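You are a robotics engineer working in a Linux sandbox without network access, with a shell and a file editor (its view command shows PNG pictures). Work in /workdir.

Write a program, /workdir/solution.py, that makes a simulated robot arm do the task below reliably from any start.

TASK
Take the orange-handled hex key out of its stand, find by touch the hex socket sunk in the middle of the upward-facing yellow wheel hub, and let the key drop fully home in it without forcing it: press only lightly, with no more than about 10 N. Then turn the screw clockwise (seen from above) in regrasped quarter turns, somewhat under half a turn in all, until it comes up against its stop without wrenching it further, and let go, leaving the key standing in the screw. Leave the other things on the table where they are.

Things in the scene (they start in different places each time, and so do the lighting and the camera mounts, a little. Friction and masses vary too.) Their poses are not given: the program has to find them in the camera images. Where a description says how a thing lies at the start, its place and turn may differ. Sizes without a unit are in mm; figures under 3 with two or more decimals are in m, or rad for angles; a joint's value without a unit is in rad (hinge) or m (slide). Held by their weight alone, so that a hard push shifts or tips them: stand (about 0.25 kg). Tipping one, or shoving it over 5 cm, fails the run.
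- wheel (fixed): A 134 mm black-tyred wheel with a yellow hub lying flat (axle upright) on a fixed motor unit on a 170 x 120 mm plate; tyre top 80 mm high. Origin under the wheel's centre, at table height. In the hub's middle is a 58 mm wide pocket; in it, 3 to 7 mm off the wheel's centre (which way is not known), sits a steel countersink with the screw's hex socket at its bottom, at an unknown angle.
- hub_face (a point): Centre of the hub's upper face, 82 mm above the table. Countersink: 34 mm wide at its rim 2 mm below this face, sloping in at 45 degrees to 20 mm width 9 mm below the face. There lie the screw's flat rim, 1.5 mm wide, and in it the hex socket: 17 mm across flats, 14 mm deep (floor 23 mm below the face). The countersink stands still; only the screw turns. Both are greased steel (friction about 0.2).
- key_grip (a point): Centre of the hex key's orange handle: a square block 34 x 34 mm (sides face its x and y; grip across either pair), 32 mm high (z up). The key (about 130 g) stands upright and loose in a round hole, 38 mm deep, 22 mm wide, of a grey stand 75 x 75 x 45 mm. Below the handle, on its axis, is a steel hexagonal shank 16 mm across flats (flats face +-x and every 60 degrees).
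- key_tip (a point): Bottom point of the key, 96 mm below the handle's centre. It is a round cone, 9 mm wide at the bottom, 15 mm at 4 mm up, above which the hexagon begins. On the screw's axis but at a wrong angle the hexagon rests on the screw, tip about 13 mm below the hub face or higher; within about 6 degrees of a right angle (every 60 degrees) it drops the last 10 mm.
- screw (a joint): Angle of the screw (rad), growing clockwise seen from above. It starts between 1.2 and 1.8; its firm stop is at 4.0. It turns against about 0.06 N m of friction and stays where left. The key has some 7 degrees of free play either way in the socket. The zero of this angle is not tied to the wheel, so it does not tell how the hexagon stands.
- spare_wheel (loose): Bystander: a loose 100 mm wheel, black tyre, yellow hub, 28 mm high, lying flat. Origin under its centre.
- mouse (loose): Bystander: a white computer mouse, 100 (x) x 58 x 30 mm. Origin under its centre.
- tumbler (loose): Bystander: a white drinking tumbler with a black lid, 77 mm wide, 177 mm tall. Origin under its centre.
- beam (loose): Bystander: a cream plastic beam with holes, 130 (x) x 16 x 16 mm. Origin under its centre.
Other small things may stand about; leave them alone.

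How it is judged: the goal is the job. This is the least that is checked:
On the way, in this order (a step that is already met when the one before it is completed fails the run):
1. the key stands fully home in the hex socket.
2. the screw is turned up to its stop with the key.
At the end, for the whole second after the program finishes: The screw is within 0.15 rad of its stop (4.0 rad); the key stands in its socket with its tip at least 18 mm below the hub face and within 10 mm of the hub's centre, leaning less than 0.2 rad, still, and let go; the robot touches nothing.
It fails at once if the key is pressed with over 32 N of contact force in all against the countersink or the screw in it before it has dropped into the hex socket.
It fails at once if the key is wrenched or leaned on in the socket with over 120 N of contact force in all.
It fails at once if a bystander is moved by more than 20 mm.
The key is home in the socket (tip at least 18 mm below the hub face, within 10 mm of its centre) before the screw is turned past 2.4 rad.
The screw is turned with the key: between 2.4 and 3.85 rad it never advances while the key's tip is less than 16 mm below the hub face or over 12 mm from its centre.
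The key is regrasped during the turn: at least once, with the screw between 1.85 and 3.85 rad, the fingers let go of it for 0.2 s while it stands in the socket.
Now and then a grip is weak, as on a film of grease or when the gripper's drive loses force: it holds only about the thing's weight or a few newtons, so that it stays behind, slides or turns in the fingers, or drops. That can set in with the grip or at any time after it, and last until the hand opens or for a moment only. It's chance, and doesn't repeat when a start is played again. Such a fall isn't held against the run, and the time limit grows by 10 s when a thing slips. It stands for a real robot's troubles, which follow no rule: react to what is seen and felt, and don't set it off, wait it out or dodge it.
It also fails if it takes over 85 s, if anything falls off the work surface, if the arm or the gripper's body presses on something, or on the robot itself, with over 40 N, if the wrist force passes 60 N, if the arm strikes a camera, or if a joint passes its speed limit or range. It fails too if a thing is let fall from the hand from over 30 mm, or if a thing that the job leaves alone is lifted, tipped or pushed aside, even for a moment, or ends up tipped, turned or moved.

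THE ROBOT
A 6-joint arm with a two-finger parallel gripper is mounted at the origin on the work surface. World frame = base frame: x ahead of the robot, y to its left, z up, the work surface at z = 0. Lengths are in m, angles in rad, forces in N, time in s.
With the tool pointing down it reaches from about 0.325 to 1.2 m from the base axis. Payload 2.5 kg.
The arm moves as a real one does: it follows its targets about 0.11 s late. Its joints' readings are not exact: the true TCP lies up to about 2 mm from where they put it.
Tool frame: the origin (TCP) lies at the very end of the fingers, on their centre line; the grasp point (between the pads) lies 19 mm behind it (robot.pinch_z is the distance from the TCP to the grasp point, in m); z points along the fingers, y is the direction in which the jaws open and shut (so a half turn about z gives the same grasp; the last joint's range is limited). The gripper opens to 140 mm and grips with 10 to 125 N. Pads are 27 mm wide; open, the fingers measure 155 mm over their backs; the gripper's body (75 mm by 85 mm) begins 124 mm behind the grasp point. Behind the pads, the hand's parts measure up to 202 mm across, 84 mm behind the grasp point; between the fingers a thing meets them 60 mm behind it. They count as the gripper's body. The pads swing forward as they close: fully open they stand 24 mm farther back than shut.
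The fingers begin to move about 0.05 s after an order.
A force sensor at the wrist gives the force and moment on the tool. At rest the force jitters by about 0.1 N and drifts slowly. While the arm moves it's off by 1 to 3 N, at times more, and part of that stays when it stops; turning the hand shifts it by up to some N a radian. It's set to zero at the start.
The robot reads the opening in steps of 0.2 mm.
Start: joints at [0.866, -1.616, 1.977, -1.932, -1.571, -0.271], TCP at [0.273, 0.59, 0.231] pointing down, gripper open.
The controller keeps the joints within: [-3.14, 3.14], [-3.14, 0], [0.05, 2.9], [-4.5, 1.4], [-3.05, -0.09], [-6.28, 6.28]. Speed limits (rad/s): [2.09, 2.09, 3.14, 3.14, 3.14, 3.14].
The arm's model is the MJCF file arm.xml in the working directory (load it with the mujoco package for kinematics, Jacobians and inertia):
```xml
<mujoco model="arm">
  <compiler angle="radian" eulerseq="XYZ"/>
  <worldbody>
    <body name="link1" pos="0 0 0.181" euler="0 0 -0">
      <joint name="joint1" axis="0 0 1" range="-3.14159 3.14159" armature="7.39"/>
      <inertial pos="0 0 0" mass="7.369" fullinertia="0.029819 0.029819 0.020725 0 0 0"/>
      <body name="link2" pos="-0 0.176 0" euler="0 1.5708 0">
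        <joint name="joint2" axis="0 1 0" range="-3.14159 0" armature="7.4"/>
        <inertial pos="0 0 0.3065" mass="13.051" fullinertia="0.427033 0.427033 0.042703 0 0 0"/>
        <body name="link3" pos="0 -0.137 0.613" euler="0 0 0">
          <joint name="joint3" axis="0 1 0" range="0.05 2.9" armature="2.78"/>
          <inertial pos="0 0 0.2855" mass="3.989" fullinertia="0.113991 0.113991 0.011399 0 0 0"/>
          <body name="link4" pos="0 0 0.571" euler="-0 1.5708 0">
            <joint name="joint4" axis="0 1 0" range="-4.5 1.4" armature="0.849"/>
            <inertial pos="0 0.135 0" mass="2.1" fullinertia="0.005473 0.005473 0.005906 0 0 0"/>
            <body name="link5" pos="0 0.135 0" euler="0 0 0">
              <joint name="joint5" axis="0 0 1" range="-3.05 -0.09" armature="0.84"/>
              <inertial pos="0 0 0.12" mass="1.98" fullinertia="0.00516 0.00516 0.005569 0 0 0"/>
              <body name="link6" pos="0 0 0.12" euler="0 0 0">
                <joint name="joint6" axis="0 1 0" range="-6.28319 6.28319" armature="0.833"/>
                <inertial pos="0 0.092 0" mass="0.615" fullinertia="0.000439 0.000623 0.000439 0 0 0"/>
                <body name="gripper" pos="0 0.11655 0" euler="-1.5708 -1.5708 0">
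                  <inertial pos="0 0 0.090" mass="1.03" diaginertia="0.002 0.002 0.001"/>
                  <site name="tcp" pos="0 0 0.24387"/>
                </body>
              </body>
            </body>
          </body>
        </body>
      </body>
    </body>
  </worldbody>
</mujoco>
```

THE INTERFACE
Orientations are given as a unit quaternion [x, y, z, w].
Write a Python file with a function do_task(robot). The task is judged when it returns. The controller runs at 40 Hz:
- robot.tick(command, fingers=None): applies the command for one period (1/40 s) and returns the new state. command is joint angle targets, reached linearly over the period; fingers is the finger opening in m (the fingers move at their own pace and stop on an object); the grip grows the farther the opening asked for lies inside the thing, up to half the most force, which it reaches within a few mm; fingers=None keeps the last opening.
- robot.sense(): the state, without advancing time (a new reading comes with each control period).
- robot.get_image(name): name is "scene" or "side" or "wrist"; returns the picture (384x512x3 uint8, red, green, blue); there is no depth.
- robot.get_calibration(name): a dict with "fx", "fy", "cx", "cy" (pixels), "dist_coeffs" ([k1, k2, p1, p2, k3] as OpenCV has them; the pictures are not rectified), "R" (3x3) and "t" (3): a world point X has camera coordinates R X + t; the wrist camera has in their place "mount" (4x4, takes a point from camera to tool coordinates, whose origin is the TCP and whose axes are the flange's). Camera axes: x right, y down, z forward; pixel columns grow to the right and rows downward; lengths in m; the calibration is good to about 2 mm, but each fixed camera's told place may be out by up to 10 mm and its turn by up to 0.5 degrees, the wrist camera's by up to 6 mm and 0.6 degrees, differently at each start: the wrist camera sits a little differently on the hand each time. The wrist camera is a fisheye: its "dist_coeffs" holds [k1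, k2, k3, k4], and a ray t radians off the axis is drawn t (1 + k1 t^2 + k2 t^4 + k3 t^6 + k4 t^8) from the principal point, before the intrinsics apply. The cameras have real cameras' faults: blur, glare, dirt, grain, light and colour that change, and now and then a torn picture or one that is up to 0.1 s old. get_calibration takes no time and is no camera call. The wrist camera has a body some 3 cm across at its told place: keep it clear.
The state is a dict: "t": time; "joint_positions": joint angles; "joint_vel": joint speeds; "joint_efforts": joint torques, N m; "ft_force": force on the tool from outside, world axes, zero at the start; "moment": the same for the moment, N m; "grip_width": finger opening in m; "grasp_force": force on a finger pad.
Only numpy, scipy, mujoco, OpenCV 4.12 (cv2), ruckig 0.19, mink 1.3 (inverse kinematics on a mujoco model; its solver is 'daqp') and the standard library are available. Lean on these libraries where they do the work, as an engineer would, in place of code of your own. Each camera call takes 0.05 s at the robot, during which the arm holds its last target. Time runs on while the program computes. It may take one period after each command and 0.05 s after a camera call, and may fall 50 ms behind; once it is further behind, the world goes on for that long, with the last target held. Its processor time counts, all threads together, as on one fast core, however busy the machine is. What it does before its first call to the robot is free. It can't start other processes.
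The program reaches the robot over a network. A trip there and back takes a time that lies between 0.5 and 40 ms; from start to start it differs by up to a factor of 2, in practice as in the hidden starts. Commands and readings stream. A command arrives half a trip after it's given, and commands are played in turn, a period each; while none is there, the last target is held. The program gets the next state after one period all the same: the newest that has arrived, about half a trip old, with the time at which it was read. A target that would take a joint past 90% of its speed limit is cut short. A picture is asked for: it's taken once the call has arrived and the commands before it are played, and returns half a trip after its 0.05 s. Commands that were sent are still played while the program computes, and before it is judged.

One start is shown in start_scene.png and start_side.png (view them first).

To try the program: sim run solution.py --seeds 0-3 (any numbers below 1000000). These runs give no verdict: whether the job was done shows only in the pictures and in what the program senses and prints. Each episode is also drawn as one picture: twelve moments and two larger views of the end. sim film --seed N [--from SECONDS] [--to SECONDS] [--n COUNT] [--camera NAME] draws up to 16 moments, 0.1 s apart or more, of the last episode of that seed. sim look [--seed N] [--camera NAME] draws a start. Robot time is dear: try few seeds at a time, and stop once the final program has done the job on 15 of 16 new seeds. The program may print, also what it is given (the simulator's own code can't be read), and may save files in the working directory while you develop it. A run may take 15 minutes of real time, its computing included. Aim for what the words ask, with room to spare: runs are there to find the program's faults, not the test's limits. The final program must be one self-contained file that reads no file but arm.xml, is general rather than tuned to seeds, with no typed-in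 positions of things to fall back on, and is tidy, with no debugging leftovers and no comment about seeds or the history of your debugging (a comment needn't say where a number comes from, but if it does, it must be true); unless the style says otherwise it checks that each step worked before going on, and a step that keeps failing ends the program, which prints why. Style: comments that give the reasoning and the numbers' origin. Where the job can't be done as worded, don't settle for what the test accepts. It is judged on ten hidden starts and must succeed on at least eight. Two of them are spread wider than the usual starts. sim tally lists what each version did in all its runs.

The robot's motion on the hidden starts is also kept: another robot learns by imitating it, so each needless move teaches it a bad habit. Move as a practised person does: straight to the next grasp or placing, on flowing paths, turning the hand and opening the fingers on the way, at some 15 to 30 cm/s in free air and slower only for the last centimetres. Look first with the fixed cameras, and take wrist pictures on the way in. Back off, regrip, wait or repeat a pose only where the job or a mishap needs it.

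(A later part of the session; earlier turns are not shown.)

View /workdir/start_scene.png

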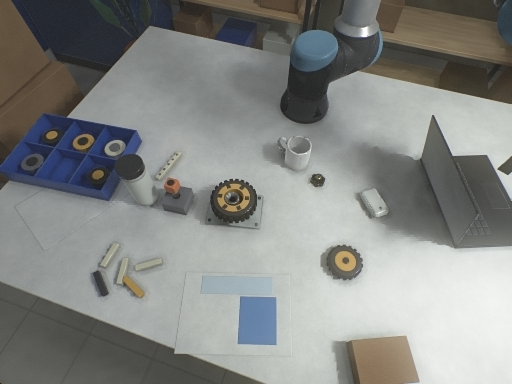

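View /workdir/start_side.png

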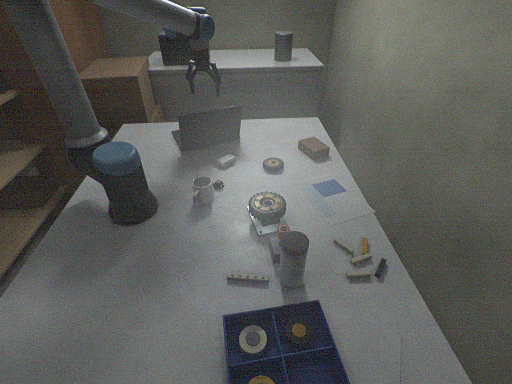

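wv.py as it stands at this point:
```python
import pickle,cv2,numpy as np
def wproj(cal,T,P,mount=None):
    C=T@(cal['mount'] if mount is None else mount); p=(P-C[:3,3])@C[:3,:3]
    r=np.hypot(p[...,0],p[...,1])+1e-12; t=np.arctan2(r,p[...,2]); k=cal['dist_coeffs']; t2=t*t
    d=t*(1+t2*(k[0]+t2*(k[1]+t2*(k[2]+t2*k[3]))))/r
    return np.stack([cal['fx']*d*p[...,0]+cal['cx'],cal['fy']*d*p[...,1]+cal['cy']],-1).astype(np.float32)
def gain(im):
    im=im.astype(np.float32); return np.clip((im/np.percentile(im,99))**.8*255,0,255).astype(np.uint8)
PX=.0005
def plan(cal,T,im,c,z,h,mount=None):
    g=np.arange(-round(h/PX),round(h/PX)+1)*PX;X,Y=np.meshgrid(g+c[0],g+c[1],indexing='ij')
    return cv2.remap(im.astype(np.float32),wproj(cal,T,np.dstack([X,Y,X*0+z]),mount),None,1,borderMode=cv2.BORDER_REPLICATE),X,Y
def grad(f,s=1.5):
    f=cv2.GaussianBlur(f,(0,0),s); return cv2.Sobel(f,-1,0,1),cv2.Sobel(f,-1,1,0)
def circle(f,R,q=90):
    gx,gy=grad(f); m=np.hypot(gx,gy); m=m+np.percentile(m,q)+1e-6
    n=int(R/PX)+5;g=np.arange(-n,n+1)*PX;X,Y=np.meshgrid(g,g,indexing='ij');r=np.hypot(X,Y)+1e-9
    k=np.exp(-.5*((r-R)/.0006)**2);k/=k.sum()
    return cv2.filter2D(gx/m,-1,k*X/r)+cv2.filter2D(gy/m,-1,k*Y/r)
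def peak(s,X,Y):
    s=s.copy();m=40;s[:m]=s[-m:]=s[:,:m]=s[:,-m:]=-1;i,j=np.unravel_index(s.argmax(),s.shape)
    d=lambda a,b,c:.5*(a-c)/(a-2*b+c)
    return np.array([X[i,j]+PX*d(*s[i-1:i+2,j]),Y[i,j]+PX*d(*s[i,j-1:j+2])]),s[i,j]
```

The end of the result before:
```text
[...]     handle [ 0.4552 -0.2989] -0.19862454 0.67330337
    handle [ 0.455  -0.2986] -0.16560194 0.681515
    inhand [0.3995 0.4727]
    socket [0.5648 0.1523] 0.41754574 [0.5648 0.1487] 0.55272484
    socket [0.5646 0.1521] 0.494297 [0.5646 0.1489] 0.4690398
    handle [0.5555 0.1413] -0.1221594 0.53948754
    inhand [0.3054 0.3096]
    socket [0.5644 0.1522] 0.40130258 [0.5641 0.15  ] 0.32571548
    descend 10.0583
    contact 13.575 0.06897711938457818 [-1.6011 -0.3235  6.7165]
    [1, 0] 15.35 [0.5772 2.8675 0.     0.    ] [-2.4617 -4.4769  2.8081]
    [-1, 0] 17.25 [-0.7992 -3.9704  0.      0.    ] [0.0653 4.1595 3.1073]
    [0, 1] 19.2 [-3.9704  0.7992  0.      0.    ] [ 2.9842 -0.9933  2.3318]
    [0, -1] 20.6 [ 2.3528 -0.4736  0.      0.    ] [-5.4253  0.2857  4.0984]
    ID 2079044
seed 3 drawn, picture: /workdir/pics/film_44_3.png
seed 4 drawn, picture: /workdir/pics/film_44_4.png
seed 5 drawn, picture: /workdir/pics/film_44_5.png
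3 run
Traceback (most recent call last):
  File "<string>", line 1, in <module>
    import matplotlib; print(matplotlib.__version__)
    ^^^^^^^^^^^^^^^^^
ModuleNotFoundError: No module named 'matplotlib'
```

```bash
cd /workdir; cat > an.py <<'E'
import pickle,numpy as np,mujoco,cv2,sys
np.set_printoptions(precision=2,suppress=True,linewidth=220,floatmode='fixed',sign=' ')
m=mujoco.MjModel.from_xml_path('/workdir/arm.xml');D=mujoco.MjData(m)
def fk(q):
    D.qpos[:]=q;D.qvel[:]=0;mujoco.mj_forward(m,D);R=D.site_xmat[0].reshape(3,3)
    return np.r_[D.site_xpos[0]*1e3,np.arctan2(R[1,0],R[0,0])]
def load(f):
    d=pickle.load(open(f,'rb'));L=d['log'];o={k:np.array([l[k] for l in L]) for k in ('t','ft_force','moment','grip_width','grasp_force')}
    o['cmd']=np.array([fk(l['q']) for l in L]);P=[];W=[]
    for l in L:
        P.append(fk(l['joint_positions']));J=np.zeros((6,6));mujoco.mj_jacSite(m,D,J[:3],J[3:],0)
        W.append(np.linalg.solve(J.T,D.qfrc_bias-l['joint_efforts']))
    o['p']=np.array(P);o['W']=np.array(W);o['d']=d
    for k in('p','cmd'):o[k][:,3]=np.unwrap(o[k][:,3])
    return o
def plot(o,t0,t1,rows,fn='m1.png',Wd=1800,H=190):
    k=(o['t']>=t0)&(o['t']<=t1);t=o['t'][k];t0,t1=t[0],t[-1];ims=[]
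    for name,Y in rows:
        Y=np.array(Y).reshape(len(o['t']),-1)[k];lo,hi=Y.min(),Y.max()+1e-9;im=np.full((H,Wd,3),255,np.uint8)
        fx=lambda t:(60+(t-t0)/(t1-t0)*(Wd-70));fy=lambda y:H-8-(y-lo)/(hi-lo)*(H-16)
        for s in range(int(t0)+1,int(t1)+1): cv2.line(im,(int(fx(s)),0),(int(fx(s)),H),(225,)*3);cv2.putText(im,str(s),(int(fx(s)),H-2),0,.4,(90,)*3)
        st=10**np.floor(np.log10((hi-lo)/2));st*=2 if (hi-lo)/st>10 else 1
        for y in np.arange(np.ceil(lo/st)*st,hi,st): cv2.line(im,(60,int(fy(y))),(Wd,int(fy(y))),(225,)*3);cv2.putText(im,f'{round(y,6):.4g}',(2,int(fy(y))+4),0,.4,(0,)*3)
        for y,c in zip(Y.T,[(0,0,220),(0,150,0),(220,0,0),(0,0,0)]): cv2.polylines(im,[np.int32(np.c_[fx(t),fy(y)])],False,c,1,cv2.LINE_AA)
        cv2.putText(im,name,(70,14),0,.5,(0,0,0));im[-1]=0;ims.append(im)
    cv2.imwrite(fn,np.vstack(ims))
E
python - <<'E'
from an import *
o=load('data/ex2_s03.pkl');i=np.searchsorted(o['t'],13.8)
plot(o,11.5,21,[('cmd',o['cmd'][:,:3]-o['cmd'][i,:3]),('p-cmd',o['p'][:,:3]-o['cmd'][:,:3]),('F',o['ft_force']),('W',o['W'][:,:3]),('M',o['moment']),('WM',o['W'][:,3:]),('gf',o['grasp_force']),('w',o['grip_width']*1e3)])
for j in range(len(o['t'])):
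    if 12.6<o['t'][j]<13.5 or 4.9<o['t'][j]<6.3: print(f"{o['t'][j]:.3f}",o['cmd'][j,2:3],o['p'][j,2:3],o['ft_force'][j],o['W'][j,:3],o['moment'][j],o['grasp_force'][j].round(1),o['grip_width'][j])
from wv import gain
P=[gain(p['im']) for p in o['d']['pics'][2:]]
cv2.imwrite('m2.png',np.vstack([np.hstack(P[:3]),np.hstack(P[3:6])])[...,::-1])
E
```

View /workdir/m1.png

View /workdir/m2.png

```text
4.908 [ 107.50] [ 124.40] [-0.52  1.07 -0.42] [-3.95  3.25 10.15] [-0.00 -0.01 -0.00] 0.0 0.069936
4.933 [ 103.76] [ 121.37] [-0.10  0.23 -0.56] [-4.60  3.88  8.55] [ 0.01  0.01 -0.00] 0.0 0.069936
4.958 [ 100.04] [ 118.15] [-0.44  0.27 -0.34] [-3.15  2.69  6.45] [-0.01  0.01 -0.00] 0.0 0.069936
4.983 [ 96.46] [ 114.74] [-0.57  0.05 -0.61] [-2.33  1.96  4.62] [-0.01  0.01  0.00] 0.0 0.069936
5.008 [ 93.09] [ 111.20] [ 0.53 -0.20 -0.07] [-1.61  1.34  2.57] [-0.01  0.00  0.01] 0.0 0.069936
5.033 [ 90.04] [ 107.58] [ 0.36 -0.08 -1.55] [-0.78  0.57  0.40] [ 0.00 -0.01  0.00] 0.0 0.069936
5.058 [ 87.40] [ 103.95] [ 0.52 -0.47 -0.27] [ 0.25 -0.21 -2.07] [-0.02 -0.02 -0.01] 0.0 0.069936
5.083 [ 85.24] [ 100.39] [ 0.41 -1.09 -0.50] [ 1.46 -1.16 -4.90] [-0.01  0.00 -0.00] 0.0 0.069936
5.108 [ 83.58] [ 96.96] [ 0.30 -1.44 -1.30] [ 2.74 -2.22 -7.84] [-0.01  0.01  0.01] 0.0 0.069936
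5.133 [ 82.41] [ 93.77] [ 0.76 -0.21 -1.47] [  3.98  -3.30 -10.87] [-0.01  0.00  0.00] 0.0 0.069936
5.158 [ 81.66] [ 90.95] [ 0.38 -0.63 -1.47] [  5.51  -4.52 -13.08] [ 0.01 -0.00  0.01] 0.0 0.069936
5.183 [ 81.24] [ 88.44] [-0.51 -0.70 -1.46] [  5.76  -4.78 -14.95] [-0.01  0.00  0.00] 0.0 0.069936
5.208 [ 81.05] [ 86.39] [-0.84 -0.63 -1.77] [  5.15  -4.34 -14.99] [ 0.00  0.02  0.00] 0.0 0.069936
5.233 [ 81.00] [ 84.68] [-0.38 -1.16 -1.33] [  6.07  -5.07 -15.42] [-0.01 -0.00  0.02] 0.0 0.069936
5.258 [ 81.00] [ 83.39] [ 0.36 -0.68 -1.36] [  5.33  -4.47 -13.65] [ 0.00 -0.00  0.01] 0.0 0.069936
5.283 [ 81.00] [ 82.47] [-0.17 -0.19 -1.91] [  4.35  -3.67 -11.23] [ 0.01  0.00  0.00] 0.0 0.069936
5.308 [ 81.00] [ 81.85] [ 0.20 -0.20 -1.16] [ 3.14 -2.72 -8.40] [ 0.00 -0.01 -0.01] 0.0 0.069936
5.333 [ 81.00] [ 81.46] [ 0.06  0.01 -0.62] [ 2.11 -1.92 -5.80] [-0.00 -0.00 -0.00] 0.0 0.069936
5.358 [ 81.00] [ 81.23] [ 0.01 -0.12 -0.48] [ 1.39 -1.24 -3.79] [-0.01  0.02  0.01] 0.0 0.069936
5.383 [ 81.00] [ 81.11] [ 0.08 -0.29 -0.49] [ 0.90 -0.76 -2.38] [-0.01 -0.00 -0.00] 0.0 0.069936
5.408 [ 81.00] [ 81.04] [-0.09 -0.24 -0.50] [ 0.57 -0.53 -1.43] [-0.01 -0.01  0.02] 0.0 0.069936
5.433 [ 81.00] [ 81.00] [-0.15 -0.21 -0.31] [ 0.36 -0.26 -0.91] [-0.02 -0.01 -0.01] 0.0 0.069936
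5.458 [ 81.00] [ 80.99] [-0.06 -0.32 -0.34] [ 0.24 -0.18 -0.41] [-0.02 -0.01  0.00] 0.0 0.06602999999999999
5.483 [ 81.00] [ 80.99] [-0.10 -0.38 -0.42] [ 0.12 -0.13 -0.24] [-0.00  0.00  0.00] 0.0 0.060078
5.508 [ 81.00] [ 80.99] [-0.09 -0.38 -0.58] [ 0.06 -0.08 -0.18] [-0.02  0.01  0.01] 0.0 0.05394
5.533 [ 81.00] [ 80.99] [ 0.03 -0.10 -0.49] [ 0.08 -0.05 -0.13] [-0.00 -0.00  0.00] 0.0 0.047616
5.558 [ 81.00] [ 80.99] [ 0.02 -0.17 -0.52] [ 0.03 -0.04 -0.14] [-0.01 -0.01  0.01] 0.0 0.041478
5.583 [ 81.00] [ 80.99] [ 0.00 -0.19 -0.45] [-0.03  0.01 -0.05] [ 0.00 -0.01 -0.01] 0.0 0.035154
5.608 [ 81.00] [ 81.13] [ 1.22 -0.77  4.65] [-3.16  1.67 14.75] [ 0.06 -0.21  0.01] 61.2 0.032364
5.633 [ 81.00] [ 81.26] [ 0.34 -0.28  1.79] [ 1.36 -0.68  2.58] [ 0.12 -0.10 -0.00] 61.2 0.032364
5.658 [ 81.00] [ 81.25] [ 0.25 -0.05  2.52] [ 0.34  0.35  2.66] [ 0.10 -0.14 -0.02] 61.2 0.032364
5.683 [ 81.00] [ 81.25] [ 0.26 -0.07  2.50] [ 0.29  0.33  3.09] [ 0.09 -0.13 -0.01] 61.2 0.032364
5.708 [ 81.00] [ 81.25] [ 0.32 -0.04  2.52] [ 0.25  0.22  2.99] [ 0.10 -0.12  0.01] 61.2 0.032364
5.733 [ 81.00] [ 81.25] [ 0.24 -0.14  2.67] [ 0.32  0.21  2.95] [ 0.10 -0.15 -0.01] 61.2 0.032364
5.758 [ 81.00] [ 81.25] [ 0.45  0.01  2.52] [ 0.32  0.18  2.97] [ 0.07 -0.14  0.00] 61.2 0.032364
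5.783 [ 81.00] [ 81.25] [ 0.38 -0.12  2.47] [ 0.34  0.25  2.99] [ 0.09 -0.13 -0.00] 61.2 0.032364
5.808 [ 81.00] [ 81.25] [ 0.28 -0.15  2.51] [ 0.35  0.19  3.04] [ 0.09 -0.13 -0.00] 61.2 0.032364
5.833 [ 81.00] [ 81.25] [ 0.44 -0.22  2.46] [ 0.32  0.20  2.98] [ 0.09 -0.13  0.01] 61.2 0.032364
5.858 [ 81.00] [ 81.25] [ 0.36 -0.11  2.47] [ 0.30  0.20  2.99] [ 0.08 -0.12 -0.01] 61.2 0.032364
5.883 [ 81.00] [ 81.25] [ 0.38  0.09  2.42] [ 0.31  0.21  3.00] [ 0.09 -0.13 -0.00] 61.2 0.032364
5.908 [ 81.00] [ 81.25] [ 0.37 -0.07  2.45] [ 0.34  0.20  2.99] [ 0.09 -0.14  0.01] 61.2 0.032364
5.933 [ 81.00] [ 81.25] [ 0.50  0.04  2.44] [ 0.36  0.20  2.95] [ 0.09 -0.13  0.01] 61.2 0.032364
5.958 [ 81.00] [ 81.25] [ 0.28 -0.15  2.54] [ 0.37  0.23  2.97] [ 0.09 -0.14  0.00] 61.2 0.032364
5.983 [ 81.00] [ 81.25] [ 0.30  0.04  2.64] [ 0.29  0.20  2.92] [ 0.09 -0.12 -0.01] 61.2 0.032364
6.008 [ 81.00] [ 81.25] [ 0.31 -0.03  2.43] [ 0.34  0.20  2.97] [ 0.08 -0.13  0.01] 61.2 0.032364
6.033 [ 81.00] [ 81.25] [ 0.38 -0.02  2.62] [ 0.35  0.15  2.97] [ 0.08 -0.14 -0.01] 61.2 0.032364
6.058 [ 81.00] [ 81.25] [ 0.25 -0.14  2.58] [ 0.31  0.19  2.97] [ 0.08 -0.14 -0.01] 61.2 0.032364
6.083 [ 81.00] [ 81.25] [ 0.21 -0.11  2.30] [ 0.33  0.22  2.99] [ 0.08 -0.14 -0.01] 61.2 0.032364
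6.108 [ 81.00] [ 81.25] [ 0.26 -0.07  2.58] [ 0.33  0.22  3.03] [ 0.09 -0.14 -0.01] 61.2 0.032364
6.133 [ 81.00] [ 81.25] [ 0.36  0.00  2.57] [ 0.26  0.17  2.96] [ 0.08 -0.13 -0.02] 61.2 0.032364
6.158 [ 81.00] [ 81.25] [ 0.49 -0.15  2.40] [ 0.30  0.20  2.93] [ 0.08 -0.13 -0.01] 61.2 0.032364
6.267 [ 81.02] [ 81.25] [ 0.35 -0.07  2.41] [ 0.27  0.16  2.99] [ 0.09 -0.14  0.00] 61.2 0.032364
6.292 [ 81.12] [ 81.25] [ 0.32 -0.00  2.43] [ 0.30  0.24  2.95] [ 0.08 -0.13 -0.00] 61.2 0.032364
12.625 [ 143.30] [ 143.68] [-0.23 -0.29 -2.16] [-0.01 -0.04 -1.45] [-0.00 -0.00 -0.01] 61.2 0.032178
12.650 [ 143.20] [ 143.58] [-0.15 -0.19 -2.07] [-0.03  0.01 -1.43] [-0.01 -0.02  0.01] 61.2 0.032178
12.675 [ 143.10] [ 143.48] [-0.07 -0.02 -2.07] [ 0.00 -0.07 -1.38] [-0.02 -0.01  0.01] 61.2 0.032178
12.700 [ 143.00] [ 143.38] [-0.32 -0.09 -1.96] [ 0.14 -0.04 -1.36] [-0.04 -0.04  0.00] 61.2 0.032178
12.725 [ 142.90] [ 143.29] [-0.05 -0.12 -1.71] [ 0.16 -0.14 -1.12] [-0.06 -0.07  0.00] 61.2 0.032178
12.750 [ 142.80] [ 143.21] [-0.53 -0.62 -0.05] [-0.01 -0.18 -0.33] [-0.07  0.10 -0.00] 61.3 0.032364
12.775 [ 142.70] [ 143.16] [-0.79 -0.32  1.19] [-0.47 -0.09  1.62] [-0.04  0.25  0.01] 61.5 0.032364
12.800 [ 142.60] [ 143.12] [-1.23 -0.26  2.12] [-0.69 -0.09  2.59] [-0.03  0.38  0.01] 61.5 0.032364
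12.825 [ 142.50] [ 143.08] [-1.57 -0.21  3.21] [-0.99 -0.10  3.63] [-0.02  0.52  0.00] 61.7 0.032364
12.850 [ 142.50] [ 143.04] [-1.85 -0.26  4.09] [-1.29 -0.07  4.63] [-0.01  0.64  0.01] 61.8 0.032364
12.875 [ 142.50] [ 143.00] [-2.01 -0.01  5.03] [-1.46 -0.02  5.43] [ 0.01  0.70  0.01] 61.8 0.032364
12.900 [ 142.50] [ 142.96] [-2.23  0.16  5.75] [-1.50  0.01  5.88] [ 0.01  0.86  0.02] 61.9 0.032364
12.925 [ 142.50] [ 142.94] [-1.97 -0.07  5.67] [-1.29 -0.02  6.08] [ 0.03  0.76  0.02] 61.9 0.032364
12.950 [ 142.50] [ 142.93] [-2.09  0.06  5.98] [-1.50  0.04  6.39] [ 0.05  0.84 -0.00] 61.9 0.032364
12.975 [ 142.50] [ 142.92] [-2.25  0.04  6.26] [-1.75  0.02  6.62] [ 0.05  0.89  0.02] 62.0 0.032364
13.000 [ 142.50] [ 142.91] [-2.37 -0.00  6.26] [-1.92  0.04  6.87] [ 0.04  0.92  0.00] 62.0 0.032364
13.025 [ 142.50] [ 142.91] [-2.31 -0.02  6.37] [-2.04  0.02  6.94] [ 0.04  0.93  0.01] 62.0 0.032364
13.050 [ 142.50] [ 142.90] [-2.44  0.02  6.39] [-2.06  0.05  7.02] [ 0.06  0.95  0.01] 62.0 0.032364
13.075 [ 142.50] [ 142.91] [-2.67 -0.08  6.26] [-2.06  0.07  7.02] [ 0.05  0.95  0.02] 62.0 0.032364
13.100 [ 142.50] [ 142.91] [-1.93 -0.06  5.97] [-1.83  0.06  6.64] [ 0.04  0.65  0.01] 62.0 0.032364
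13.125 [ 142.50] [ 142.92] [-1.94 -0.23  5.80] [-1.31 -0.02  6.30] [ 0.04  0.62 -0.00] 61.9 0.032364
13.150 [ 142.50] [ 142.92] [-1.69 -0.12  5.61] [-1.35 -0.01  6.25] [ 0.02  0.61 -0.00] 61.9 0.032364
13.175 [ 142.50] [ 142.92] [-1.65 -0.03  5.80] [-1.37  0.01  6.33] [ 0.04  0.63  0.01] 61.9 0.032364
13.200 [ 142.50] [ 142.92] [-1.81 -0.08  5.82] [-1.42  0.02  6.28] [ 0.03  0.62  0.01] 61.9 0.032364
13.225 [ 142.50] [ 142.92] [-1.80 -0.03  5.82] [-1.44 -0.05  6.36] [ 0.04  0.63  0.01] 61.9 0.032364
13.250 [ 142.50] [ 142.92] [-1.69 -0.11  5.79] [-1.38 -0.04  6.38] [ 0.05  0.63 -0.00] 61.9 0.032364
13.275 [ 142.50] [ 142.92] [-2.06 -0.27  5.77] [-1.38  0.01  6.36] [ 0.04  0.64  0.02] 61.9 0.032364
13.300 [ 142.50] [ 142.92] [-1.74 -0.06  5.82] [-1.41 -0.02  6.33] [ 0.03  0.64 -0.01] 61.9 0.032364
13.325 [ 142.50] [ 142.92] [-1.86  0.13  5.77] [-1.43 -0.00  6.38] [ 0.04  0.63  0.00] 61.9 0.032364
13.350 [ 142.50] [ 142.92] [-1.71 -0.18  5.97] [-1.37  0.08  6.35] [ 0.03  0.63  0.01] 61.9 0.032364
13.375 [ 142.50] [ 142.92] [-1.77 -0.05  5.87] [-1.40  0.01  6.33] [ 0.04  0.64 -0.00] 61.9 0.032364
13.400 [ 142.50] [ 142.92] [-1.76 -0.10  5.83] [-1.42 -0.01  6.36] [ 0.04  0.62  0.01] 61.9 0.032364
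13.425 [ 142.50] [ 142.92] [-1.98 -0.01  5.78] [-1.39  0.02  6.35] [ 0.04  0.64  0.01] 61.9 0.032364
13.450 [ 142.52] [ 142.92] [-1.85 -0.06  5.67] [-1.37  0.01  6.31] [ 0.04  0.63  0.00] 61.9 0.032364
13.475 [ 142.62] [ 142.92] [-1.92 -0.19  5.72] [-1.38 -0.02  6.35] [ 0.03  0.63  0.01] 61.9 0.032364
```

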